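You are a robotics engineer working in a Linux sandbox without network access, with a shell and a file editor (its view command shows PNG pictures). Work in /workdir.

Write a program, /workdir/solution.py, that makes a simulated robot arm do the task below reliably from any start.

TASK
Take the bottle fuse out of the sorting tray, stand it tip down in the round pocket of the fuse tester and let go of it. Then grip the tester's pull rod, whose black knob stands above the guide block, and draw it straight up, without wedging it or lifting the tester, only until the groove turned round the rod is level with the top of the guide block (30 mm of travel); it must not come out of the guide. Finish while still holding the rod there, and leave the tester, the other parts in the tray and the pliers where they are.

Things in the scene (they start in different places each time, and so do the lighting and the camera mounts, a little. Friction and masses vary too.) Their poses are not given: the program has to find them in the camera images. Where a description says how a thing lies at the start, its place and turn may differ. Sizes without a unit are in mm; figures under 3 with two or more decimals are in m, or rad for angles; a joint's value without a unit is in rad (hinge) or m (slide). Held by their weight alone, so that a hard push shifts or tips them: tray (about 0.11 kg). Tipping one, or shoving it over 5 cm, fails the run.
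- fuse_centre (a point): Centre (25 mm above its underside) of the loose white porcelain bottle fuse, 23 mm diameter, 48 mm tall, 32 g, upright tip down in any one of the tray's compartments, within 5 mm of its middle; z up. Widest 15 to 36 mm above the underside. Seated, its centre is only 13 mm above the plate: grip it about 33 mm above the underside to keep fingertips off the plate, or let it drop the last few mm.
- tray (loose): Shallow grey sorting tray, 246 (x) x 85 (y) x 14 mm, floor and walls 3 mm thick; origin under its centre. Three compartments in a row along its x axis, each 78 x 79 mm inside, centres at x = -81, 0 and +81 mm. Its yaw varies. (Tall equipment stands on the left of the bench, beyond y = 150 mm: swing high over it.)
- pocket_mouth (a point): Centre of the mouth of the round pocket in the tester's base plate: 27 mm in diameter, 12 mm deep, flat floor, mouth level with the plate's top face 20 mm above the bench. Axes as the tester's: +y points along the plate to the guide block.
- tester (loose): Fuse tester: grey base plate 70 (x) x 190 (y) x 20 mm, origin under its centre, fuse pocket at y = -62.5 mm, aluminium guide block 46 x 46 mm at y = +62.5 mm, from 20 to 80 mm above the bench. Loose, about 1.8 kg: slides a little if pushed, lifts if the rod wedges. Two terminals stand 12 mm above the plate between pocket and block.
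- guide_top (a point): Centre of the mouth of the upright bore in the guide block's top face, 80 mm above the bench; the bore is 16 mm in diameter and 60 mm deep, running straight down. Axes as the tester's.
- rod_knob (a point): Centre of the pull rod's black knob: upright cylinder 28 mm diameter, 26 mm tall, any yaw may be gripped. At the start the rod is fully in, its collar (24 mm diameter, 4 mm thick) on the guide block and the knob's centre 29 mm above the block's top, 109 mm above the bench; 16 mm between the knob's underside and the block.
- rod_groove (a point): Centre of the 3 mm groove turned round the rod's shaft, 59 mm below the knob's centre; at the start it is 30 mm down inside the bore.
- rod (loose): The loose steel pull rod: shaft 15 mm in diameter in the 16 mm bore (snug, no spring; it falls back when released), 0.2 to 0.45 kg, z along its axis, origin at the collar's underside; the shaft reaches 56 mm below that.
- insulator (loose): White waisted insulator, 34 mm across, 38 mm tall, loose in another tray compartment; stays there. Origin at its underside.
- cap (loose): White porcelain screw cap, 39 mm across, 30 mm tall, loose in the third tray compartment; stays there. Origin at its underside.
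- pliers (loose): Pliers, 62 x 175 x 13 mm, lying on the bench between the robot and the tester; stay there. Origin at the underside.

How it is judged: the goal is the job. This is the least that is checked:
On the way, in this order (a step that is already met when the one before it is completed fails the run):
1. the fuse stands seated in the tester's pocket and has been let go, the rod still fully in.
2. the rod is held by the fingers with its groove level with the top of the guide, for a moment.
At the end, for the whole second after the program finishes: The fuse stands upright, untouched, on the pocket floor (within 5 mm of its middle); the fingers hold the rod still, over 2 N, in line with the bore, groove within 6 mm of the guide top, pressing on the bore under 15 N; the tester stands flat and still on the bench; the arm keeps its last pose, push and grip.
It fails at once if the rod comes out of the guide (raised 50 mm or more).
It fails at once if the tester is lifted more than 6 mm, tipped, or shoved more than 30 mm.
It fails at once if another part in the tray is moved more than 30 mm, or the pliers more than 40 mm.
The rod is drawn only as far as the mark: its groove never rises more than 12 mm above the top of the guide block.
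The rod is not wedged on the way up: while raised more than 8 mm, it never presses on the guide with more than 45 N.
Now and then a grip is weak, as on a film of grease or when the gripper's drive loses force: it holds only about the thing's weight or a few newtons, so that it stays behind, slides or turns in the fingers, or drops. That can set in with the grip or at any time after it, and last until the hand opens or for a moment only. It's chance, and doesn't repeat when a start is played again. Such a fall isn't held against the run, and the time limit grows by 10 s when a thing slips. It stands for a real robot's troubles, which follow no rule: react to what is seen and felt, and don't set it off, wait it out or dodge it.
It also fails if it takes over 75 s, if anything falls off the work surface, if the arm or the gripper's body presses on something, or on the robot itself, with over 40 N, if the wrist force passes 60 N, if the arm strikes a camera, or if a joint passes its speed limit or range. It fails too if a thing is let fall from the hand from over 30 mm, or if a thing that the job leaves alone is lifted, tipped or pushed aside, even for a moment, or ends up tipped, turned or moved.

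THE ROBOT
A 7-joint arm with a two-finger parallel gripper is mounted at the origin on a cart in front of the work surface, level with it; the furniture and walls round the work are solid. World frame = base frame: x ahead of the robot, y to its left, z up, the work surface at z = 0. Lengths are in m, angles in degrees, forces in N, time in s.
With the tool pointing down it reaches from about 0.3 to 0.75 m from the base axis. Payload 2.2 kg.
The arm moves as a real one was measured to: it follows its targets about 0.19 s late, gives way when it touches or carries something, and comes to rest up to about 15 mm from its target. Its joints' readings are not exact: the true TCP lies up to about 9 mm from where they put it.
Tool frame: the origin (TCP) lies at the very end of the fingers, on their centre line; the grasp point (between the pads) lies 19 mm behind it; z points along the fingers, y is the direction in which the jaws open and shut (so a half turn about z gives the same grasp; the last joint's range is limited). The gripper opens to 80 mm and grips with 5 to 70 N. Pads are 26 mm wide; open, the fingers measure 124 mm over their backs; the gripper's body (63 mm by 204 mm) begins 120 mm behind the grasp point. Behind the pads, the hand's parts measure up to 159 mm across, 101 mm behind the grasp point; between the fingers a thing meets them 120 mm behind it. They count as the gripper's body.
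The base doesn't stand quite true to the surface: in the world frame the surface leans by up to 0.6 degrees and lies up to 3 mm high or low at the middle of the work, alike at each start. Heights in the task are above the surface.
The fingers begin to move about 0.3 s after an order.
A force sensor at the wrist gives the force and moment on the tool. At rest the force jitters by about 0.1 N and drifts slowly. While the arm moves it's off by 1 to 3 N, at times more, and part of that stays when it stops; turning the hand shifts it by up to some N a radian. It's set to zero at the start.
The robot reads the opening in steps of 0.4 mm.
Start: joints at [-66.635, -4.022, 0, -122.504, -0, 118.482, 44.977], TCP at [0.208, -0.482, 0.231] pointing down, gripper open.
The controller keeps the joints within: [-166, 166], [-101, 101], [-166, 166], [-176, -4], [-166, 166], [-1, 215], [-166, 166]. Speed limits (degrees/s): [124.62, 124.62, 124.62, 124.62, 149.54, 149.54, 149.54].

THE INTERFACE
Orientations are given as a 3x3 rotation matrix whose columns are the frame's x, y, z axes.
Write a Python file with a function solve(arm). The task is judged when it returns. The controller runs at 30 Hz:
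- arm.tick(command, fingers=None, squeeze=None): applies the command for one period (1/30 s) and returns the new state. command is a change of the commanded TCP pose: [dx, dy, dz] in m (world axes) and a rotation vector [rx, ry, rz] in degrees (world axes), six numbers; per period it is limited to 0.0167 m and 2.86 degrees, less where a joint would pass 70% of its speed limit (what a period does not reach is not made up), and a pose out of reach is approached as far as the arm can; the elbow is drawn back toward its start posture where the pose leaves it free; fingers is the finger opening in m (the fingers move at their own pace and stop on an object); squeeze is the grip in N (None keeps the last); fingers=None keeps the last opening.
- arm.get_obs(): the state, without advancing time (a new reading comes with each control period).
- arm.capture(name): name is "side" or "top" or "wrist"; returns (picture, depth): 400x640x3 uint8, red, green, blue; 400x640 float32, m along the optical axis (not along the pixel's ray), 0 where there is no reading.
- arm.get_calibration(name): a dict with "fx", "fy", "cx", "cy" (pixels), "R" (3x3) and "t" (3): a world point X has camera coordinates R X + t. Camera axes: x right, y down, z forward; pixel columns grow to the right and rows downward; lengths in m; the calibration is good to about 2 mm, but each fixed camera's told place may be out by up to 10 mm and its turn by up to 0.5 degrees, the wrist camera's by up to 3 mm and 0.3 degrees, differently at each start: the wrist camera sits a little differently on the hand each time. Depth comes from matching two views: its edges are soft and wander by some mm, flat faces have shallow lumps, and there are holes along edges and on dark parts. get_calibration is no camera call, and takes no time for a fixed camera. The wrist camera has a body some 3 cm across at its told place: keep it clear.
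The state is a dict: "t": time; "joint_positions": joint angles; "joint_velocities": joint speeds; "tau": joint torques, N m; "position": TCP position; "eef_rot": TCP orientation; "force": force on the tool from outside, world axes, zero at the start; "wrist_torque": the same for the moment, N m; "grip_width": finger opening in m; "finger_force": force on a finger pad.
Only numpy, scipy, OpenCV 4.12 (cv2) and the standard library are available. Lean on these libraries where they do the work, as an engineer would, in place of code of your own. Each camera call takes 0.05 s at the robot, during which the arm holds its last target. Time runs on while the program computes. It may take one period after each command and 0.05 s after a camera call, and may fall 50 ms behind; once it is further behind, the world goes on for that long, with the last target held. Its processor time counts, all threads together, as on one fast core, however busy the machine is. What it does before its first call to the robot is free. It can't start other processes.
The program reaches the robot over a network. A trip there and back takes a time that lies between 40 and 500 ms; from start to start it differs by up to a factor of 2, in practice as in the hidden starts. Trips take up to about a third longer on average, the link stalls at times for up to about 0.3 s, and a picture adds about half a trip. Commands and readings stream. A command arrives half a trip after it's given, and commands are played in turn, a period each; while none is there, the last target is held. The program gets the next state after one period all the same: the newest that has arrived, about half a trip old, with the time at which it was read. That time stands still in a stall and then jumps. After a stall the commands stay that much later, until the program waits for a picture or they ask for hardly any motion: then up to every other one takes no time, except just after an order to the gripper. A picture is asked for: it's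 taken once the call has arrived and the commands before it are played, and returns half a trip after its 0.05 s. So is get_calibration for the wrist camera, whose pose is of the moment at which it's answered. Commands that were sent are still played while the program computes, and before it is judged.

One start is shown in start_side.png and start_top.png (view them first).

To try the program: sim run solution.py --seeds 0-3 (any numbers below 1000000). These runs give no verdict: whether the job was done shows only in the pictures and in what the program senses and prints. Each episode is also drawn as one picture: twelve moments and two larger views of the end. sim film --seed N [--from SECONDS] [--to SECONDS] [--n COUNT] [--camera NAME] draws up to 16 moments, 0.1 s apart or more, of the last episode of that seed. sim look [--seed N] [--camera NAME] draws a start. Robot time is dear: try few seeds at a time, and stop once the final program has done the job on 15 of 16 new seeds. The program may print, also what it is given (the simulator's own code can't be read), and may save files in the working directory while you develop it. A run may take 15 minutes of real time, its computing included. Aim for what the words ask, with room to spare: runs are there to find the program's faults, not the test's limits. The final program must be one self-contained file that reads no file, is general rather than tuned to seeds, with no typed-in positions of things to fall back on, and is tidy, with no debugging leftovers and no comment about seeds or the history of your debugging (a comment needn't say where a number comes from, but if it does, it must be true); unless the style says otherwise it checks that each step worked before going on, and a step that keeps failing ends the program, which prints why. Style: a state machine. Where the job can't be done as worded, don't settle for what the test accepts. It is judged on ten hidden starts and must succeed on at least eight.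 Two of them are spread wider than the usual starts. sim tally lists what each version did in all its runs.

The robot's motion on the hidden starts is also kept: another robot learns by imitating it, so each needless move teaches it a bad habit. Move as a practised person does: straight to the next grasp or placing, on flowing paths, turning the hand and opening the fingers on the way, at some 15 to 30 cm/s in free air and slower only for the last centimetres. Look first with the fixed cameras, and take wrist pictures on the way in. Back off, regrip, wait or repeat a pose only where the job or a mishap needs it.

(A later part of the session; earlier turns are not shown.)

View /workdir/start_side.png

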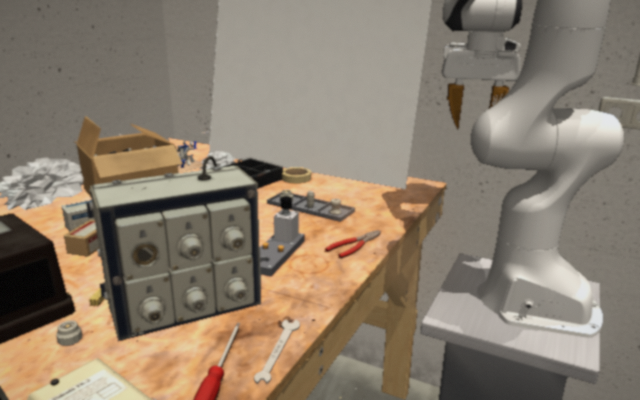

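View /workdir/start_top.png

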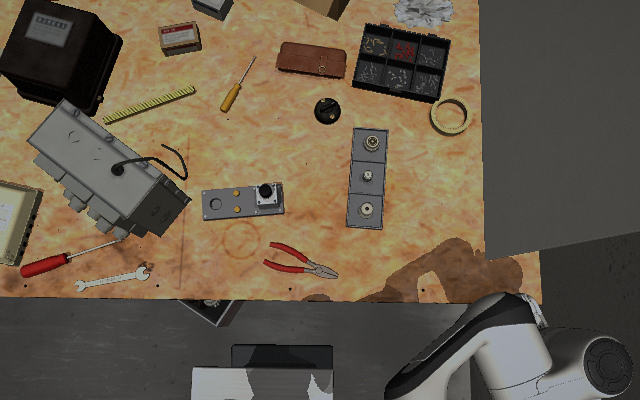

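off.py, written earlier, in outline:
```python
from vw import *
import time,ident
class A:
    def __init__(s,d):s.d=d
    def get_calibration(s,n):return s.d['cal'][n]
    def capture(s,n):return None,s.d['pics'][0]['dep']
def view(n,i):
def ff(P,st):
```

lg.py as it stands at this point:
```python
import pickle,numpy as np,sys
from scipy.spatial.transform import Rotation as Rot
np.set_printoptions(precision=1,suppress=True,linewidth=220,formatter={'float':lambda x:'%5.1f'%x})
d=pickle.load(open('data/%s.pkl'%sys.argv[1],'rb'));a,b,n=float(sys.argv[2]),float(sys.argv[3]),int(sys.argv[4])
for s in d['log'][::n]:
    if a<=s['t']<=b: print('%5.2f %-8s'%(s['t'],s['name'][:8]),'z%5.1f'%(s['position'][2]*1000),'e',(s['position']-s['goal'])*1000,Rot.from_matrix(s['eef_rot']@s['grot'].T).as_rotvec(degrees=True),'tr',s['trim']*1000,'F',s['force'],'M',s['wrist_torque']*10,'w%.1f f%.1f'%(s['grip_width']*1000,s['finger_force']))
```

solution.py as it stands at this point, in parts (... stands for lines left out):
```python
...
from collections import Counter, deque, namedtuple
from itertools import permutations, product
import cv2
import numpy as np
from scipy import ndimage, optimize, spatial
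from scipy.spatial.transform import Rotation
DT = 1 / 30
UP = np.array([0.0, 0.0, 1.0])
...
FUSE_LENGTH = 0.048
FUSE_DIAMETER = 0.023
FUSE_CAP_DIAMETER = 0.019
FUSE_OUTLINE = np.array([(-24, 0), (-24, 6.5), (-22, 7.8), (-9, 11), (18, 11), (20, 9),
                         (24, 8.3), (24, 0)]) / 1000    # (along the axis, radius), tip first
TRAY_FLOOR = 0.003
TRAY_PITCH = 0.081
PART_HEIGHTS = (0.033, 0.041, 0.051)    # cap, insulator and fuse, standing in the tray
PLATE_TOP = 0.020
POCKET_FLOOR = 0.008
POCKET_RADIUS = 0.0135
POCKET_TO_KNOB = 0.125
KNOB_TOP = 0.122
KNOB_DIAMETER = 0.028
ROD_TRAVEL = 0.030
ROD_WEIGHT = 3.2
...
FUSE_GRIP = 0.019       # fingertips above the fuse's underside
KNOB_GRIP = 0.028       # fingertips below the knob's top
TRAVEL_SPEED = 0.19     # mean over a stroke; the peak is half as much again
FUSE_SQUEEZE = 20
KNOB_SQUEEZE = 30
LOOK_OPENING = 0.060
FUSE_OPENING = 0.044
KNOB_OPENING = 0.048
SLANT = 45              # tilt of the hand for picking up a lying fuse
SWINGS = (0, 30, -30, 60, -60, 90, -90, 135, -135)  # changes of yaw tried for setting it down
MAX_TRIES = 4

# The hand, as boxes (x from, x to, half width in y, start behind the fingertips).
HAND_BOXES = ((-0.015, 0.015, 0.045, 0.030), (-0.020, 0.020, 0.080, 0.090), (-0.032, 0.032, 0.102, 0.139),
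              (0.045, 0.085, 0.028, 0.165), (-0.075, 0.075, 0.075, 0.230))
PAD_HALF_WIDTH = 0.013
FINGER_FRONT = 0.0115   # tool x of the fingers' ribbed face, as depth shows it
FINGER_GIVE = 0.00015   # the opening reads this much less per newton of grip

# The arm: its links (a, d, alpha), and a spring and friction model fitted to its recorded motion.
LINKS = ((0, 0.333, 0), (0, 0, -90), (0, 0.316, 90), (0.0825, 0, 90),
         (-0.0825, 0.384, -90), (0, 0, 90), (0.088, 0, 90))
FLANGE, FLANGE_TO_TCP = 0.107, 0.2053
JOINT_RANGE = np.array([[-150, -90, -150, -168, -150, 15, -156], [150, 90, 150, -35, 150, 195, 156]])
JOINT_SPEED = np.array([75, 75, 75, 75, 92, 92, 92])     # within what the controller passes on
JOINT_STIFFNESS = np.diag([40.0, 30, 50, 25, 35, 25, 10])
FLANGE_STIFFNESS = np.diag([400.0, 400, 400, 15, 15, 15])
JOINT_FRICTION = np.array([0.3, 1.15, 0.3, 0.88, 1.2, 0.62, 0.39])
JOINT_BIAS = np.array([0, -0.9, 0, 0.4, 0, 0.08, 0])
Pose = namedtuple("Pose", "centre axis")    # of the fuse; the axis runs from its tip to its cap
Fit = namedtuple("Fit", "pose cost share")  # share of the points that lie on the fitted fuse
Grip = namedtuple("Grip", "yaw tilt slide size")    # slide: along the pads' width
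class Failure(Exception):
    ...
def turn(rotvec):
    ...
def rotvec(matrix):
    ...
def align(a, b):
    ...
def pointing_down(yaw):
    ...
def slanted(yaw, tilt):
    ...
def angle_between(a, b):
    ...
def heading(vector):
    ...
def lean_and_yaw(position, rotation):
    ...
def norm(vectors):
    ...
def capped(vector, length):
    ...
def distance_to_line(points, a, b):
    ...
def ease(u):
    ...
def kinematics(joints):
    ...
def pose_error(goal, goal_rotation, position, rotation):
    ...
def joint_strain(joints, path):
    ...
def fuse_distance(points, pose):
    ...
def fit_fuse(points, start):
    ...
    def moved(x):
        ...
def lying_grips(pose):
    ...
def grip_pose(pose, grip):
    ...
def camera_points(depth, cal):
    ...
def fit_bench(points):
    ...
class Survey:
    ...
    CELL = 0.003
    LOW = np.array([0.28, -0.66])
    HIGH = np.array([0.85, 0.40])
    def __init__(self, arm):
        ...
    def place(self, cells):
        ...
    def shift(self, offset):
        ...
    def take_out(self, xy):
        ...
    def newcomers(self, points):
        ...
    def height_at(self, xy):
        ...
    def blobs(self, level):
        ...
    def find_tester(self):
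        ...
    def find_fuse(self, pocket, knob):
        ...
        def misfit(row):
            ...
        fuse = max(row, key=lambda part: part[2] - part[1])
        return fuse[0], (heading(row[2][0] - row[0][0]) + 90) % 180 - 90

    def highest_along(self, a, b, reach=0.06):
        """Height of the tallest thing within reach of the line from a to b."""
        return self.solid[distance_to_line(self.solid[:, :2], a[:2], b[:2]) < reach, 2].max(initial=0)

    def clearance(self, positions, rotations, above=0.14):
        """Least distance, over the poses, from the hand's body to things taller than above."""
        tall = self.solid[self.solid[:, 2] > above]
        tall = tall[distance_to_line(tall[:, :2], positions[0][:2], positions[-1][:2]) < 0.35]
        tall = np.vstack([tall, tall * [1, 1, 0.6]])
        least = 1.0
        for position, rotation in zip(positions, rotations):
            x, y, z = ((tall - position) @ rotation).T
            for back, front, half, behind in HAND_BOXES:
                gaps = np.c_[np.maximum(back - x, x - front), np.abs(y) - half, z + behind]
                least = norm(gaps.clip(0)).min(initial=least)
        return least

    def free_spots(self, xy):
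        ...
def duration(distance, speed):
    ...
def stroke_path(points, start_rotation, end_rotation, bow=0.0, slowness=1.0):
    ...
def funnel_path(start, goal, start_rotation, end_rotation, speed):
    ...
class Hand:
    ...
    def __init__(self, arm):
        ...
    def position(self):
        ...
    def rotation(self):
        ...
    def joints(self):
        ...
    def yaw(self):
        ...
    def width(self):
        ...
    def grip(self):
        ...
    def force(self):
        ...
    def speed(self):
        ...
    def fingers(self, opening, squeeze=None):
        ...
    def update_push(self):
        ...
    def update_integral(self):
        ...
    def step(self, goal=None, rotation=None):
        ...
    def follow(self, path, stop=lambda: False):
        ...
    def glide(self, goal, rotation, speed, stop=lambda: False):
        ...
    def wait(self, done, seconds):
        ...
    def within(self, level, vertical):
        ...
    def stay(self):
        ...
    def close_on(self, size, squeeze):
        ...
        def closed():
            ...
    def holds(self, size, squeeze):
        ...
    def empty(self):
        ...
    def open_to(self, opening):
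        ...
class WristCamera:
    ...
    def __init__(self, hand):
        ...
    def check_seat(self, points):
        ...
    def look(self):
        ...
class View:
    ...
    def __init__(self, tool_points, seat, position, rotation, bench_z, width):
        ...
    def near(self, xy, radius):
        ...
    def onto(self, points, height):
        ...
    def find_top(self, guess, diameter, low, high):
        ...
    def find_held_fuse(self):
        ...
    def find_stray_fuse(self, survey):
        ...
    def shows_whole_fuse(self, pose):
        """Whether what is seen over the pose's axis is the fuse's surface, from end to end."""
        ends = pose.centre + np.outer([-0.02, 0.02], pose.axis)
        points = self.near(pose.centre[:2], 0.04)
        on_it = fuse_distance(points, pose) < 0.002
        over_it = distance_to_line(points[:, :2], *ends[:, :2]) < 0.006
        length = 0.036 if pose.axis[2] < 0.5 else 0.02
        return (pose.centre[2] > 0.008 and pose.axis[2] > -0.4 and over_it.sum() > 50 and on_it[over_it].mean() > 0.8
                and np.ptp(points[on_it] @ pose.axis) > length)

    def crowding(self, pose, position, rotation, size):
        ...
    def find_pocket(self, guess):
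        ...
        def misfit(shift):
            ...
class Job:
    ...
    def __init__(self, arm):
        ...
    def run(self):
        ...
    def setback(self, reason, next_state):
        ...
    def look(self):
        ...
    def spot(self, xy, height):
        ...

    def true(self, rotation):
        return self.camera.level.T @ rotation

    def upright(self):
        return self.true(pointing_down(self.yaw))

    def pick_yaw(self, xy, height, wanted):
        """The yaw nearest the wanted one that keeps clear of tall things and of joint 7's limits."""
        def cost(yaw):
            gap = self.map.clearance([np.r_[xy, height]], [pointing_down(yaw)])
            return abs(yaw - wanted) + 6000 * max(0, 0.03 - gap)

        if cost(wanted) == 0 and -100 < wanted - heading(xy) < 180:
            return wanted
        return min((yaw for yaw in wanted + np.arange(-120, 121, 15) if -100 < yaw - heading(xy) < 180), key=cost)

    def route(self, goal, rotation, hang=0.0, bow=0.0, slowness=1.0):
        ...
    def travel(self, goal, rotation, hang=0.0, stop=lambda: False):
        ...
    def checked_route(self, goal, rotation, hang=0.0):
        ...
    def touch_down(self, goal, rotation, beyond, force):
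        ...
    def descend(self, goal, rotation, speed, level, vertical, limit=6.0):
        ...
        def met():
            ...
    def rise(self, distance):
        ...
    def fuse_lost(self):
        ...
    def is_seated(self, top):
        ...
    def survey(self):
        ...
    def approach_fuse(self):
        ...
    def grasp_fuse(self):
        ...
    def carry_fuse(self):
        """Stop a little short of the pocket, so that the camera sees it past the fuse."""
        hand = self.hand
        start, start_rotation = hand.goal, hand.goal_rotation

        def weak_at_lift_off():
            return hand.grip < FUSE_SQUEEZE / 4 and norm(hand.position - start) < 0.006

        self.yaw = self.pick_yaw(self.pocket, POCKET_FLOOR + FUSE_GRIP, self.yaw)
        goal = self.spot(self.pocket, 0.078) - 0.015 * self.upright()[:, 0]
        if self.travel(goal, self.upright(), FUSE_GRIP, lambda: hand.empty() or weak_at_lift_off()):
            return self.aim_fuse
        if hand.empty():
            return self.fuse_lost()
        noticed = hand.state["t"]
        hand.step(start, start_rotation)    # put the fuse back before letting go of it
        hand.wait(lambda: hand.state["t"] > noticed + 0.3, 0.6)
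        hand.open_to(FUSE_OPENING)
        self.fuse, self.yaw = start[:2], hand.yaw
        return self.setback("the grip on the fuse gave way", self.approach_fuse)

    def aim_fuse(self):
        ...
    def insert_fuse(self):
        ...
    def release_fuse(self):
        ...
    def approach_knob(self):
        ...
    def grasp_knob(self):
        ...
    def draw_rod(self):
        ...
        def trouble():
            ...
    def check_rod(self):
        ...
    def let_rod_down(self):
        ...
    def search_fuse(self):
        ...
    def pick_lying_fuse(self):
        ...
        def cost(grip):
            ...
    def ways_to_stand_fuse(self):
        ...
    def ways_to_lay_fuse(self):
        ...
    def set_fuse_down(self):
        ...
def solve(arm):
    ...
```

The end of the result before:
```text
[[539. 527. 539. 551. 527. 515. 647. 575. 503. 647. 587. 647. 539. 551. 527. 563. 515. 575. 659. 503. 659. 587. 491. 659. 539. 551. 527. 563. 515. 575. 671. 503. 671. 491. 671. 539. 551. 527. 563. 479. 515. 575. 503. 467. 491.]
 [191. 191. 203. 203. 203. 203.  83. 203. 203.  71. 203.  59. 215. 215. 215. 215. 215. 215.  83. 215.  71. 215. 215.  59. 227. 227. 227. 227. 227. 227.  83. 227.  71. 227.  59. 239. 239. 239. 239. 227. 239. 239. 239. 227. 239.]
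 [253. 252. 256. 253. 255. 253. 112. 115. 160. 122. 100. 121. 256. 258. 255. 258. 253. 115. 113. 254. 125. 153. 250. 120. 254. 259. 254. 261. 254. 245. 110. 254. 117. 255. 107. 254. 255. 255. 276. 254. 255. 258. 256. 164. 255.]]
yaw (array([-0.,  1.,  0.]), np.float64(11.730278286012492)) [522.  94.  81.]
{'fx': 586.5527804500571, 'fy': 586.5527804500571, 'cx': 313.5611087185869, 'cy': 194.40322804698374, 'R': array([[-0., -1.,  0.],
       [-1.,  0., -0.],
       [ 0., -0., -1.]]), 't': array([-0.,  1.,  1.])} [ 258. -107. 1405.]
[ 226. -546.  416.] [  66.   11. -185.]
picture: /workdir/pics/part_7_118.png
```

```bash
cd /workdir && cp solution.py v11.py && python3 - <<'E'
s=open('solution.py').read()
def rep(a,b):
    global s
    assert s.count(a)==1,a
    s=s.replace(a,b)
rep('''(-0.075, 0.075, 0.075, 0.230))''','''(-0.060, 0.060, 0.060, 0.230))''')
rep('''    def clearance(self, positions, rotations, above=0.14):
        """Least distance, over the poses, from the hand's body to things taller than above."""
''','''    def gaps(self, positions, rotations, above=0.14):
        """For each of the hand's boxes, its least distance over the poses to things taller than above."""
''')
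rep('''        least = 1.0
        for position, rotation in zip(positions, rotations):
            x, y, z = ((tall - position) @ rotation).T
            for back, front, half, behind in HAND_BOXES:
                gaps = np.c_[np.maximum(back - x, x - front), np.abs(y) - half, z + behind]
                least = norm(gaps.clip(0)).min(initial=least)
        return least
''','''        least = np.ones(len(HAND_BOXES))
        for position, rotation in zip(positions, rotations):
            x, y, z = ((tall - position) @ rotation).T
            for box, (back, front, half, behind) in enumerate(HAND_BOXES):
                outside = np.c_[np.maximum(back - x, x - front), np.abs(y) - half, z + behind]
                least[box] = norm(outside.clip(0)).min(initial=least[box])
        return least

    def clearance(self, positions, rotations, above=0.14):
        return self.gaps(positions, rotations, above).min()
''')
rep('''    def pick_yaw(self, xy, height, wanted):
        """The yaw nearest the wanted one that keeps clear of tall things and of joint 7's limits."""
        def cost(yaw):
            gap = self.map.clearance([np.r_[xy, height]], [pointing_down(yaw)])
            return abs(yaw - wanted) + 6000 * max(0, 0.03 - gap)
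''','''    def pick_yaw(self, xy, height, wanted, before=(0, 0, 0)):
        """The yaw nearest the wanted one that keeps clear of tall things and of joint 7's limits.

        before is where the hand stops on its way in, in the tool frame at the goal.
        """
        def cost(yaw):
            goal, rotation = np.r_[xy, height], pointing_down(yaw)
            gaps = self.map.gaps([goal + rotation @ before, goal], [rotation, rotation])
            return abs(yaw - wanted) + 600 * np.sum((1 - gaps / 0.03).clip(0) ** 2)
''')
rep('''        self.yaw = self.pick_yaw(self.pocket, POCKET_FLOOR + FUSE_GRIP, self.yaw)
        goal = self.spot(self.pocket, 0.078) - 0.015 * self.upright()[:, 0]
''','''        seated, before = POCKET_FLOOR + FUSE_GRIP, np.array([-0.015, 0, -0.051])
        self.yaw = self.pick_yaw(self.pocket, seated, self.yaw, before)
        goal = self.spot(self.pocket, seated) + self.upright() @ before
''')
open('solution.py','w').write(s)
E
cat > t3.py <<'E'
from off import *
m,top=survey('r38012')
class J: map=m
for x in (.46,.50,.54,.58,.62):
  for y in (.04,.07,.10,.12,.135):
    xy=np.array([x,y]);t=time.time()
    b=np.array([-.015,0,-.051])
    yaw=S.Job.pick_yaw(J,xy,.027,11.7,b);t=time.time()-t
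    R=S.pointing_down(yaw);g=np.r_[xy,.027]
    print(x,y,round(yaw),(m.gaps([g+R@b,g],[R,R])*1000).round(),round(t,3))
E
python3 t3.py
```

```text
0.46 0.04 12 [120.  89.  65. 106.  82.] 0.001
0.46 0.07 12 [93. 64. 42. 76. 54.] 0.0
0.46 0.1 27 [74. 52. 32. 28. 35.] 0.005
0.46 0.12 42 [68. 56. 43. 11. 26.] 0.005
0.46 0.135 57 [65. 60. 48.  0. 24.] 0.005
0.5 0.04 12 [106.  72.  47. 112.  80.] 0.0
0.5 0.07 27 [81. 56. 34. 62. 40.] 0.005
0.5 0.1 -78 [ 52.  46.  34. 114.  21.] 0.005
0.5 0.12 -78 [32. 26. 14. 94.  4.] 0.005
0.5 0.135 57 [43. 38. 26.  0.  5.] 0.005
0.54 0.04 12 [104.  68.  46. 120.  88.] 0.0
0.54 0.07 42 [77. 54. 36. 63. 37.] 0.005
0.54 0.1 -78 [ 59.  54.  42. 119.  29.] 0.006
0.54 0.12 -78 [39. 34. 22. 99. 10.] 0.005
0.54 0.135 -78 [25. 20.  8. 85.  4.] 0.006
0.58 0.04 12 [111.  76.  54. 134.  96.] 0.0
0.58 0.07 12 [ 81.  46.  24. 109.  67.] 0.006
0.58 0.1 -48 [ 63.  48.  48. 125.  35.] 0.006
0.58 0.12 -63 [ 52.  47.  35. 112.  22.] 0.006
0.58 0.135 -48 [28. 25. 22. 99. 10.] 0.006
0.62 0.04 12 [120.  85.  62. 157. 104.] 0.0
0.62 0.07 12 [ 93.  58.  34. 135.  75.] 0.0
0.62 0.1 -18 [ 65.  40.  36. 136.  41.] 0.005
0.62 0.12 -18 [ 46.  30.  28. 122.  27.] 0.005
0.62 0.135 -33 [ 42.  39.  39. 121.  31.] 0.005
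```

```bash
cd /workdir && cat solution.py tail.py > dev.py && sim run dev.py --seeds 118 && sim run dev.py --seeds 113
```

```text
seed 118: ran (18.99 s, 0.1 s of it while the program computed)
  peaks (forces smoothed over 0.04 s; joint_speed as a share of its limit): {'wrist_N': 4.16, 'joint_speed': 0.64}
  printed:
       find_top [ 434.66 -273.57] -> [ 439.79 -276.54   50.48] hand [ 433.41 -274.04   85.46]
       find_held_fuse  -> (array([ 0.93, -0.16, -5.96]), array([ 0.02,  0.02, -1.  ])) hand [533.33 113.78  79.5 ]
       find_pocket [537.3  100.89] -> [539.14 100.06] hand [533.33 113.78  79.5 ]
       find_top [539.14 100.06] -> [538.86  97.9   55.55] hand [539.15 101.34  25.78]
       find_top [660.42  69.82] -> [660.3   70.3  122.31] hand [660.83  69.11 146.87]
       find_top [660.3  70.3] -> [660.03  69.76 152.72] hand [660.18  70.48 124.3 ]
    Done: the fuse is seated and the rod is held 30.7 mm up.
    survey@0.0 approach_fuse@0.0 grasp_fuse@3.0 carry_fuse@5.0 aim_fuse@7.4 insert_fuse@8.4 release_fuse@9.9 approach_knob@11.2 grasp_knob@13.3 draw_rod@15.3 check_rod@16.7 end@17.0
    r38012
seed 118 drawn, picture: /workdir/pics/film_51_118.png
1 run
seed 113: ran (17.59 s, 0.15 s of it while the program computed)
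  peaks (forces smoothed over 0.04 s; joint_speed as a share of its limit): {'wrist_N': 3.53, 'joint_speed': 0.31}
  printed:
       find_top [ 406.31 -277.69] -> [ 398.34 -284.11   50.18] hand [ 406.29 -277.95   83.21]
       find_held_fuse  -> (array([-0.08, -0.23, -6.32]), array([-0., -0., -1.])) hand [565.43 -26.38  79.47]
       find_pocket [578.89 -19.1 ] -> [577.23 -23.22] hand [565.43 -26.38  79.47]
       find_top [577.23 -23.22] -> [578.31 -23.27  55.5 ] hand [576.71 -23.95  25.13]
       find_top [660.87  69.67] -> [661.44  70.76 121.86] hand [662.1   68.56 148.33]
       find_top [661.44  70.76] -> [661.46  70.32 152.89] hand [661.98  70.62 125.11]
    Done: the fuse is seated and the rod is held 30.9 mm up.
    survey@0.0 approach_fuse@0.0 grasp_fuse@3.1 carry_fuse@5.0 aim_fuse@7.0 insert_fuse@7.5 release_fuse@9.0 approach_knob@9.9 grasp_knob@11.8 draw_rod@13.7 check_rod@15.3 end@15.7
    r17300
seed 113 drawn, picture: /workdir/pics/film_52_113.png
1 run
```

View /workdir/pics/film_51_118.png

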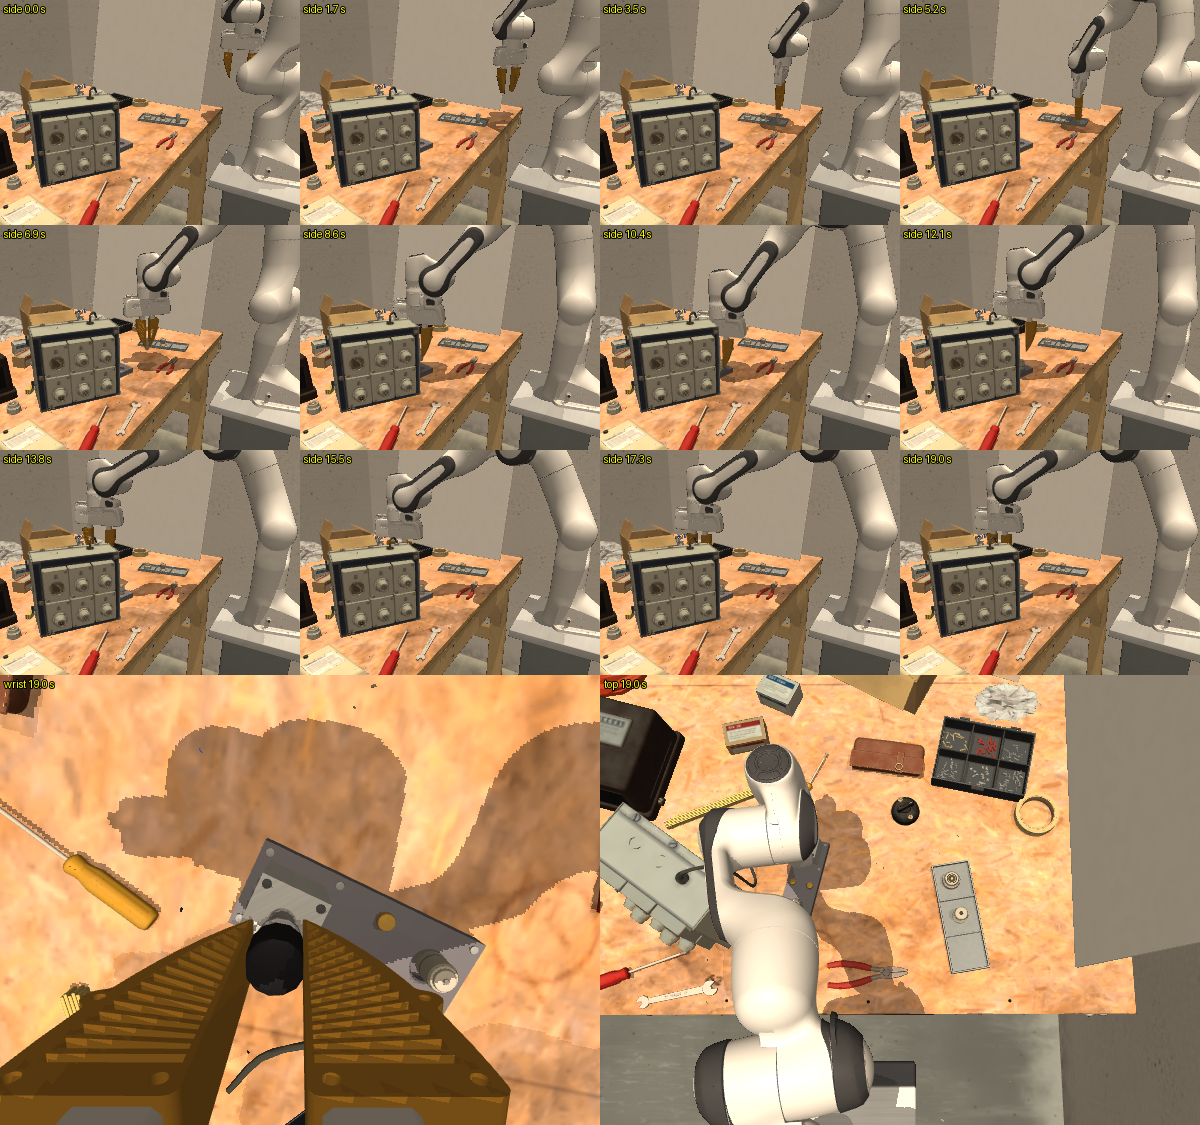

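```bash
cd /workdir && cat inj.py; (cat solution.py tail.py inj.py; echo "INJ=[('carry_fuse',24,7,.03),('draw_rod',18,5,.031)]") > dev.py && sim run dev.py --seeds 10 | cut -c1-260 | grep -v "find_top"; sim run dev.py --seeds 13 | cut -c1-400| grep -v "find_top"
```

```text

_tick=_Arm.tick
def tick(s,c,**k):
    s.n=getattr(s,'n',{}); n=s.n[s.name]=s.n.get(s.name,0)+1
    for name,at,dur,w in INJ:
        if s.name==name and n==at: k=dict(fingers=w); s.re=len(s.log)+dur; print('INJECT',name)
    if getattr(s,'re',-1)==len(s.log) and not k: k=dict(fingers=0.0)
    return _tick(s,c,**k)
_Arm.tick=tick
seed 10: ran (38.05 s, 1.87 s of it while the program computed)
  peaks (forces smoothed over 0.04 s; joint_speed as a share of its limit): {'wrist_N': 1.83, 'joint_speed': 0.37}
  printed:
    INJECT carry_fuse
       find_held_fuse  -> None hand [ 451.51 -145.09   82.67]
    9.0 s: the fuse slipped out of the fingers
       find_stray_fuse  -> None hand [ 452.46 -143.76   82.04]
       find_stray_fuse  -> None hand [ 401.09 -148.07  189.35]
       find_stray_fuse  -> None hand [ 307.15 -186.45  190.08]
       find_stray_fuse  -> None hand [ 531.76 -140.34  186.14]
    14.8 s: the fuse is nowhere to be seen
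       find_stray_fuse  -> None hand [ 531.73 -140.2   186.39]
       find_stray_fuse  -> None hand [ 401.74 -147.68  191.96]
       find_stray_fuse  -> None hand [ 307.04 -187.37  190.68]
       find_stray_fuse  -> None hand [ 531.62 -140.57  186.35]
    20.4 s: the fuse is nowhere to be seen
       find_stray_fuse  -> None hand [ 531.49 -140.76  186.61]
       find_stray_fuse  -> None hand [ 401.56 -147.93  192.36]
       find_stray_fuse  -> None hand [ 306.97 -187.65  190.73]
       find_stray_fuse  -> None hand [ 531.38 -140.74  186.39]
    26.0 s: the fuse is nowhere to be seen
       find_stray_fuse  -> None hand [ 531.35 -140.85  186.93]
       find_stray_fuse  -> (array([ 459.49, -139.42,   29.38]), array([-0.55,  0.7 ,  0.45])) hand [ 401.71 -147.9   191.46]
       find_stray_fuse  -> None hand [ 459.86 -140.06   88.23]
    30.0 s: the fuse is not where it was expected
       find_stray_fuse  -> None hand [ 460.25 -139.95   89.25]
       find_stray_fuse  -> None hand [ 408.83 -141.89  189.65]
       find_stray_fuse  -> None hand [ 311.83 -177.79  190.81]
       find_stray_fuse  -> None hand [ 539.51 -134.79  186.24]
    36.0 s: the fuse is nowhere to be seen
    survey@0.0 approach_fuse@0.0 grasp_fuse@3.5 carry_fuse@5.4 aim_fuse@6.9 search_fuse@9.0 search_fuse@14.8 search_fuse@20.4 search_fuse@26.0 approach_fuse@28.3 search_fuse@30.0 end@36.0
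    Stopped: the fuse is nowhere to be seen, 4 times
    r83576
seed 10 drawn, picture: /workdir/pics/film_53_10.png
1 run
seed 13: ran (72.87 s, 1.84 s of it while the program computed)
  peaks (forces smoothed over 0.04 s; joint_speed as a share of its limit): {'wrist_N': 4.45, 'joint_speed': 0.58}
  printed:
    INJECT carry_fuse
       find_held_fuse  -> None hand [677.82 -59.19  78.86]
    8.7 s: the fuse slipped out of the fingers
       find_stray_fuse  -> None hand [677.55 -57.63  78.43]
       find_stray_fuse  -> (array([639.79, -98.81,  10.95]), array([0.49, 0.87, 0.01])) hand [630.01 -61.66 189.37]
       find_stray_fuse  -> (array([641.18, -99.16,  10.97]), array([0.48, 0.88, 0.03])) hand [640.49 -99.81  86.5 ]
    19.6 s: the fingers got no hold of the lying fuse
       find_stray_fuse  -> (array([639.56, -98.5 ,  10.83]), array([0.48, 0.88, 0.04])) hand [ 641.78 -100.02   91.24]
    34.3 s: the fuse was set down to be gripped anew
       find_stray_fuse  -> (array([ 513.28, -365.7 ,   10.75]), array([0.48, 0.88, 0.02])) hand [ 514.6  -368.94   92.84]
    49.9 s: the fuse was set down to be gripped anew
       find_held_fuse  -> (array([ 2.88, -0.29, -3.4 ]), array([-0.03,  0.05, -1.  ])) hand [684.48 -70.76  76.32]
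       find_pocket [692.58 -57.76] -> [695.75 -54.31] hand [684.48 -70.76  76.32]
    INJECT draw_rod
    63.6 s: the rod binds or the grip on it gave way
    Done: the fuse is seated and the rod is held 30.2 mm up.
    survey@0.0 approach_fuse@0.0 grasp_fuse@3.2 carry_fuse@5.1 aim_fuse@6.8 search_fuse@8.7 approach_fuse@10.8 pick_lying_fuse@12.5 approach_fuse@19.6 pick_lying_fuse@21.0 set_fuse_down@27.8 approach_fuse@34.3 pick_lying_fuse@35.5 set_fuse_down@42.7 approach_fuse@49.9 grasp_fuse@51.7 carry_fuse@53.8 aim_fuse@55.2 insert_fuse@56.1 release_fuse@57.5 approach_knob@58.5 grasp_knob@60.5 draw_rod@62.5 l
    r98988
seed 13 drawn, picture: /workdir/pics/film_54_13.png
1 run
```

```bash
cd /workdir && cat vw.py | head -40; python3 vw.py r83576:3 r83576:4 r83576:16 r83576:17; python3 lg.py r98988 14 20 6 | cut -c1-170
```

View /workdir/a.png

```text
import pickle,numpy as np,cv2,sys
import solution as S
def get(n,i):
    d=pickle.load(open(f'data/{n}.pkl','rb'));p=d['pics'][i];c=d['cal']['wrist']
    T=S.camera_points(p['dep'],c)@p['mount'].T+p['seat']
    return p,T,d
if __name__=='__main__':
    rows=[]
    for a in sys.argv[1:]:
        n,i=a.split(':');p,T,d=get(n,int(i));h=np.full((400,640),-1.);h[p['dep']>0]=(T@p['rotation'].T+p['position'])[:,2]
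        z=cv2.applyColorMap(np.clip((h+.005)/.065*255,0,255).astype(np.uint8),cv2.COLORMAP_TURBO);z[h<-.5]=0
        rows.append(np.hstack([p['im'][:,60:580,::-1],z[:,60:580]]))
    if len(rows)%2: rows.append(rows[0]*0)
    cv2.imwrite('a.png',np.vstack([np.hstack(rows[i:i+2]) for i in range(0,len(rows),2)]))
14.01 pick_lyi z 90.8 e [  1.3   5.7  20.2] [  0.2  -1.0 -35.7] tr [  1.9  -2.4  -0.7] F [  1.9  -2.1   1.2] M [ -0.2   0.5   0.6] w60.0 f0.0
14.22 pick_lyi z 83.5 e [  1.1   5.1  16.3] [  0.2  -0.8 -28.5] tr [  1.9  -2.6  -1.1] F [  2.4  -2.7  -0.1] M [ -0.5   0.5   0.9] w60.0 f0.0
14.41 pick_lyi z 75.9 e [  0.4   2.6   8.9] [  0.2  -0.5 -16.3] tr [  2.9  -2.9  -1.3] F [  3.1  -1.7   0.5] M [ -0.7   0.5   1.1] w60.0 f0.0
14.62 pick_lyi z 69.3 e [  0.2   0.9   2.3] [  0.2  -0.1  -5.1] tr [  2.0  -3.0   0.3] F [  3.9  -2.4  -0.3] M [ -0.9   0.4   1.3] w60.0 f0.0
15.26 pick_lyi z 66.8 e [  0.4   0.5   2.5] [  0.1  -0.0   0.2] tr [  1.8  -2.1   0.2] F [  3.4  -2.1   0.2] M [ -0.8   0.5   1.2] w60.0 f0.0
15.46 pick_lyi z 66.8 e [  0.3   0.3  18.9] [  0.0  -0.0   0.2] tr [  1.9  -3.0  -1.9] F [  3.5  -2.1   0.1] M [ -0.9   0.3   1.1] w60.0 f0.0
15.66 pick_lyi z 62.9 e [  0.6  -0.6  35.1] [ -0.1  -0.1   0.2] tr [  1.8  -3.2  -2.0] F [  3.7  -2.9   1.1] M [ -0.9   0.3   1.2] w57.1 f0.0
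15.87 pick_lyi z 43.7 e [ -0.5  -1.1  26.6] [ -0.1  -0.1   0.2] tr [  5.5  -2.2  -1.4] F [  2.9  -2.4  -0.0] M [ -1.0   0.5   1.2] w40.2 f0.0
16.07 pick_lyi z 22.8 e [ -1.4  -0.8   5.8] [ -0.1   0.0   0.3] tr [  5.2   1.6   0.1] F [  3.7  -2.2   0.4] M [ -0.9   0.4   1.2] w39.1 f0.0
16.27 pick_lyi z 14.1 e [ -1.8  -0.2  -2.3] [ -0.0   0.1   0.3] tr [  0.1   1.9   5.3] F [  3.4  -2.3  -0.5] M [ -0.8   0.3   1.2] w39.1 f0.0
16.48 pick_lyi z 15.4 e [ -0.1  -0.5   1.5] [ -0.1  -0.1   0.3] tr [  2.9   1.3   0.9] F [  3.3  -2.1   0.2] M [ -1.0   0.3   1.2] w39.1 f0.0
16.67 pick_lyi z 15.6 e [  0.1  -0.9   5.2] [ -0.1  -0.1   0.3] tr [  6.2   1.5  -0.8] F [  3.6  -2.0   0.4] M [ -1.0   0.3   1.2] w39.1 f0.0
16.88 pick_lyi z 14.5 e [ -0.3  -1.0   7.4] [ -0.2   0.0   0.2] tr [  6.5   2.6  -0.9] F [  3.6  -2.2   0.1] M [ -0.8   0.6   1.2] w39.1 f0.0
17.06 pick_lyi z 11.0 e [ -0.2   0.3   5.8] [  0.0  -0.0   0.0] tr [  6.3  -1.6  -0.9] F [  3.4  -1.8   0.1] M [ -0.7   0.4   1.2] w39.1 f0.0
17.27 pick_lyi z  7.1 e [ -0.4   0.1   2.1] [  0.1  -0.0  -0.1] tr [  4.8  -1.0   0.0] F [  3.1  -1.1   1.7] M [  1.8   0.9   0.9] w39.1 f1.0
17.46 pick_lyi z  6.9 e [  0.0   0.1  -0.0] [ -0.3   0.0   0.1] tr [  1.9   3.6   2.2] F [  1.8  -1.7   3.9] M [  0.5   5.2   1.1] w39.1 f1.9
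17.65 pick_lyi z  7.0 e [  0.1   0.3  -0.0] [ -0.2   0.0   0.0] tr [  1.2   2.7   2.6] F [  1.9  -2.8   3.7] M [ -3.1   5.0   1.1] w39.1 f1.7
17.88 pick_lyi z  7.0 e [  0.1   0.6   0.0] [  0.1  -0.0  -0.0] tr [  0.9  -1.5   2.5] F [  2.6  -2.6   2.5] M [ -1.3   2.3   1.2] w37.0 f1.2
18.06 pick_lyi z  7.0 e [  0.2   0.7   0.1] [  0.2  -0.0  -0.0] tr [  0.6  -2.0   2.6] F [  2.9  -1.9   2.4] M [  0.2   1.7   1.1] w20.1 f4.5
18.27 pick_lyi z  7.0 e [  0.2   0.3   0.1] [ -0.1   0.0   0.1] tr [  1.0   2.2   2.6] F [  3.3  -2.1   1.5] M [ -0.2   0.6   1.2] w18.7 f11.3
18.47 pick_lyi z  7.0 e [  0.0  -0.5   0.0] [ -0.3   0.0   0.1] tr [  1.4   3.6   2.5] F [  3.5  -2.0   1.7] M [ -0.1   0.3   1.2] w19.0 f9.3
18.68 pick_lyi z  7.0 e [  0.0  -0.2   0.0] [ -0.2   0.0  -0.0] tr [  1.3   3.2   2.5] F [  3.6  -2.6   1.5] M [ -1.2   0.5   1.2] w19.0 f9.3
18.88 pick_lyi z  7.0 e [  0.2   0.9   0.0] [  0.1  -0.0  -0.2] tr [  0.7  -2.1   2.6] F [  3.5  -2.4   1.3] M [ -1.2   0.4   1.1] w19.0 f9.3
19.07 pick_lyi z  6.9 e [  0.2   1.2  -0.0] [  0.2  -0.0  -0.2] tr [  0.6  -2.7   2.5] F [  3.5  -2.3   1.4] M [ -1.1  -0.1   1.1] w29.8 f0.6
19.27 pick_lyi z  6.9 e [  0.0   0.3 -13.0] [  0.1  -0.0  -0.2] tr [ -4.1  -0.2   5.7] F [  3.9  -1.8   1.6] M [  0.8  -1.1   1.2] w38.8 f0.7
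19.48 pick_lyi z  6.9 e [  0.1   0.3 -41.3] [ -0.0   0.0  -0.1] tr [ -5.6   3.9   5.8] F [  3.8  -1.9   1.4] M [  0.4  -0.9   1.1] w39.1 f0.7
19.68 approach z 12.5 e [  0.3  -0.6 -46.8] [ -0.1  -0.1  -0.1] tr [ -5.7   4.4   5.7] F [  3.4  -3.0  -0.9] M [ -0.8   0.5   1.1] w39.1 f0.0
19.87 approach z 35.9 e [ -2.3  -4.3 -46.8] [  0.0  -0.0  -0.0] tr [ -0.7   2.8   6.2] F [  3.1  -2.4  -0.9] M [ -0.7   0.4   1.2] w39.1 f0.0
```

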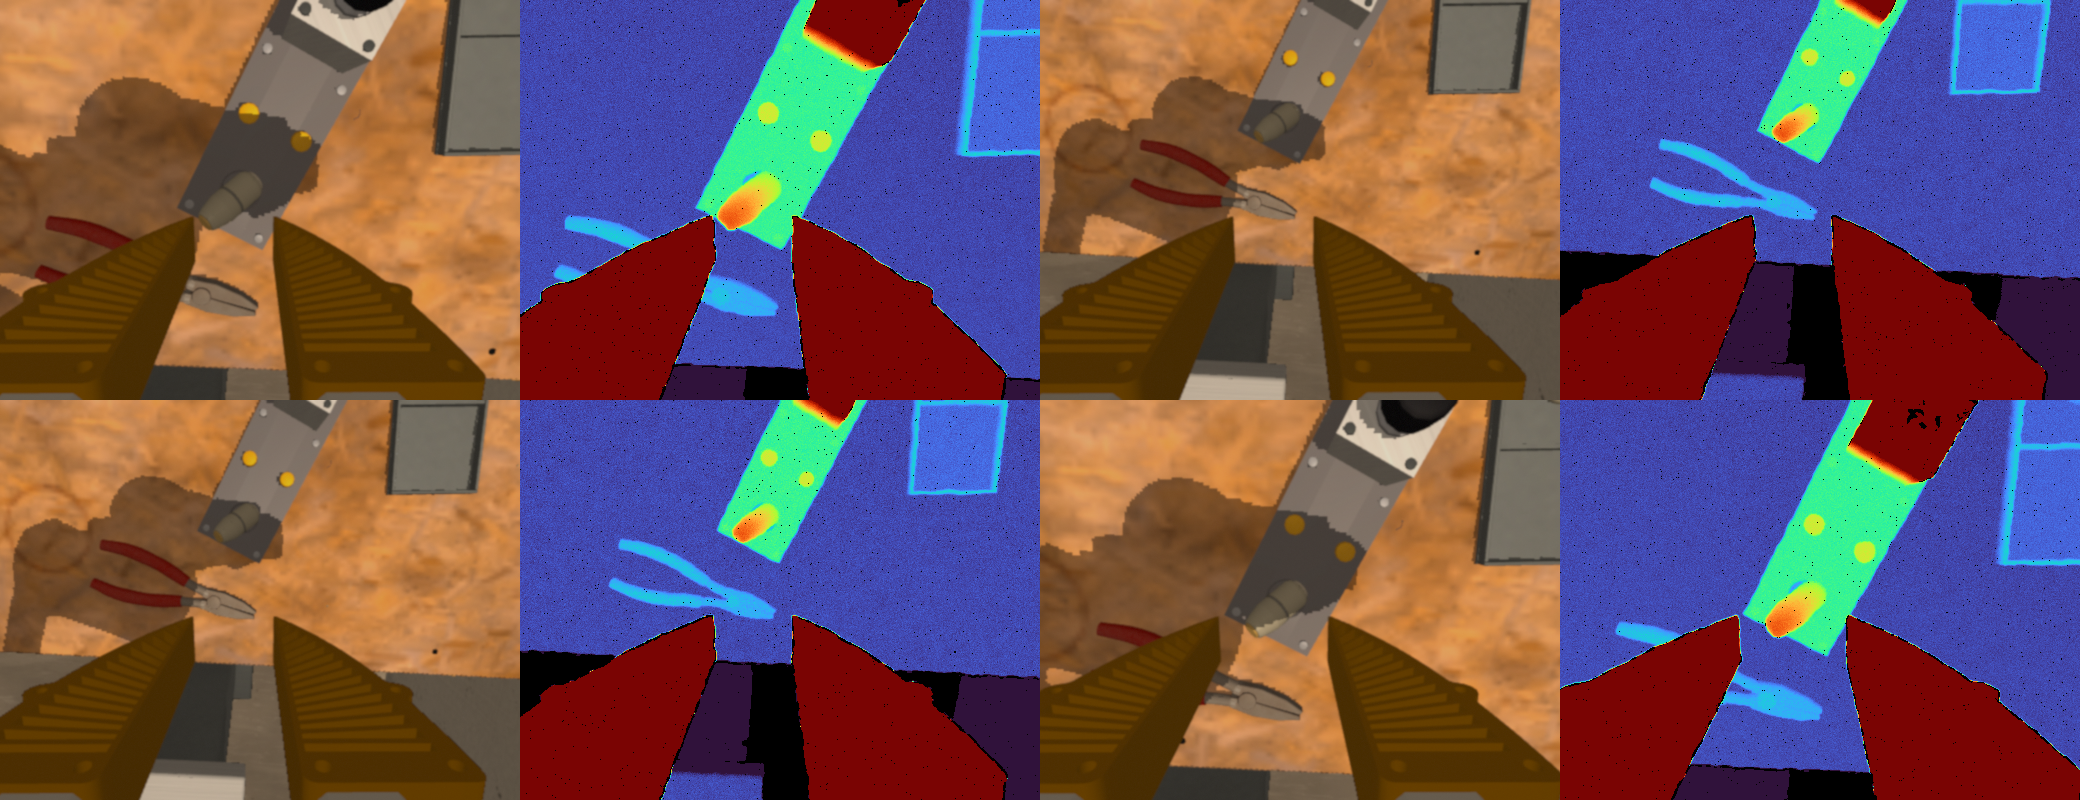

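```bash
cd /workdir && python3 - <<'E'
s=open('solution.py').read()
def rep(a,b):
    global s
    assert s.count(a)==1,a
    s=s.replace(a,b)
rep("pose.axis[2] > -0.4 and over_it.sum() > 50 and on_it[over_it].mean() > 0.8\n                and","pose.axis[2] > -0.7 and over_it.sum() > 50\n                and on_it[over_it].mean() > 0.8 and")
open('solution.py','w').write(s)
E
cat > t4.py <<'E'
import off
from off import *
def ff(P,st):
    r=off._f(P,st)
    if V: print('      ',len(P),r.pose.centre*1000,r.pose.axis,round(r.cost),round(r.share,2))
    return r
S.fit_fuse=ff
for n,ids in (('r83576',(3,4,6,16,17)),):
    m,top=survey(n)
    for i in ids:
        v,d,p=view(n,i);r=v.find_stray_fuse(m);print('  ',i,r and (r[0]*1000,r[1]))
E
python3 t4.py
```

```text
       1813 [ 460.96 -138.42   29.39] [-0.57  0.69  0.45] 105 0.92
       1813 [ 460.9  -138.34   29.51] [ 0.53 -0.67 -0.52] 94 0.93
       1813 [ 458.33 -132.97   19.86] [ 0.01 -0.14  0.99] 383 0.39
   3 (array([ 460.9 , -138.34,   29.51]), array([ 0.53, -0.67, -0.52]))
       913 [ 459.12 -138.97   29.6 ] [-0.55  0.7   0.45] 53 0.95
       913 [ 458.84 -138.69   29.86] [ 0.53 -0.68 -0.52] 43 0.97
       913 [ 457.26 -132.01   20.73] [-0.09 -0.24  0.97] 306 0.41
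   4 (array([ 458.84, -138.69,   29.86]), array([ 0.53, -0.68, -0.52]))
       804 [ 460.03 -139.27   29.13] [-0.58  0.67  0.47] 58 0.94
       804 [ 459.62 -138.76   29.55] [ 0.54 -0.66 -0.52] 51 0.96
       804 [ 460.21 -139.48   28.97] [-0.57  0.67  0.47] 58 0.94
   6 (array([ 459.62, -138.76,   29.55]), array([ 0.54, -0.66, -0.52]))
       899 [ 459.49 -139.42   29.38] [-0.55  0.7   0.45] 57 0.93
       899 [ 454.79 -133.47   32.82] [ 0.57 -0.73 -0.39] 83 0.86
       899 [ 454.91 -134.92   20.39] [0.11 0.01 0.99] 289 0.43
   16 (array([ 459.49, -139.42,   29.38]), array([-0.55,  0.7 ,  0.45]))
       1622 [ 461.45 -138.73   29.2 ] [-0.57  0.68  0.47] 58 0.95
       1622 [ 461.13 -138.29   29.53] [ 0.54 -0.66 -0.52] 45 0.97
       1622 [ 457.61 -133.38   20.02] [ 0.05 -0.11  0.99] 315 0.41
   17 (array([ 461.13, -138.29,   29.53]), array([ 0.54, -0.66, -0.52]))
```

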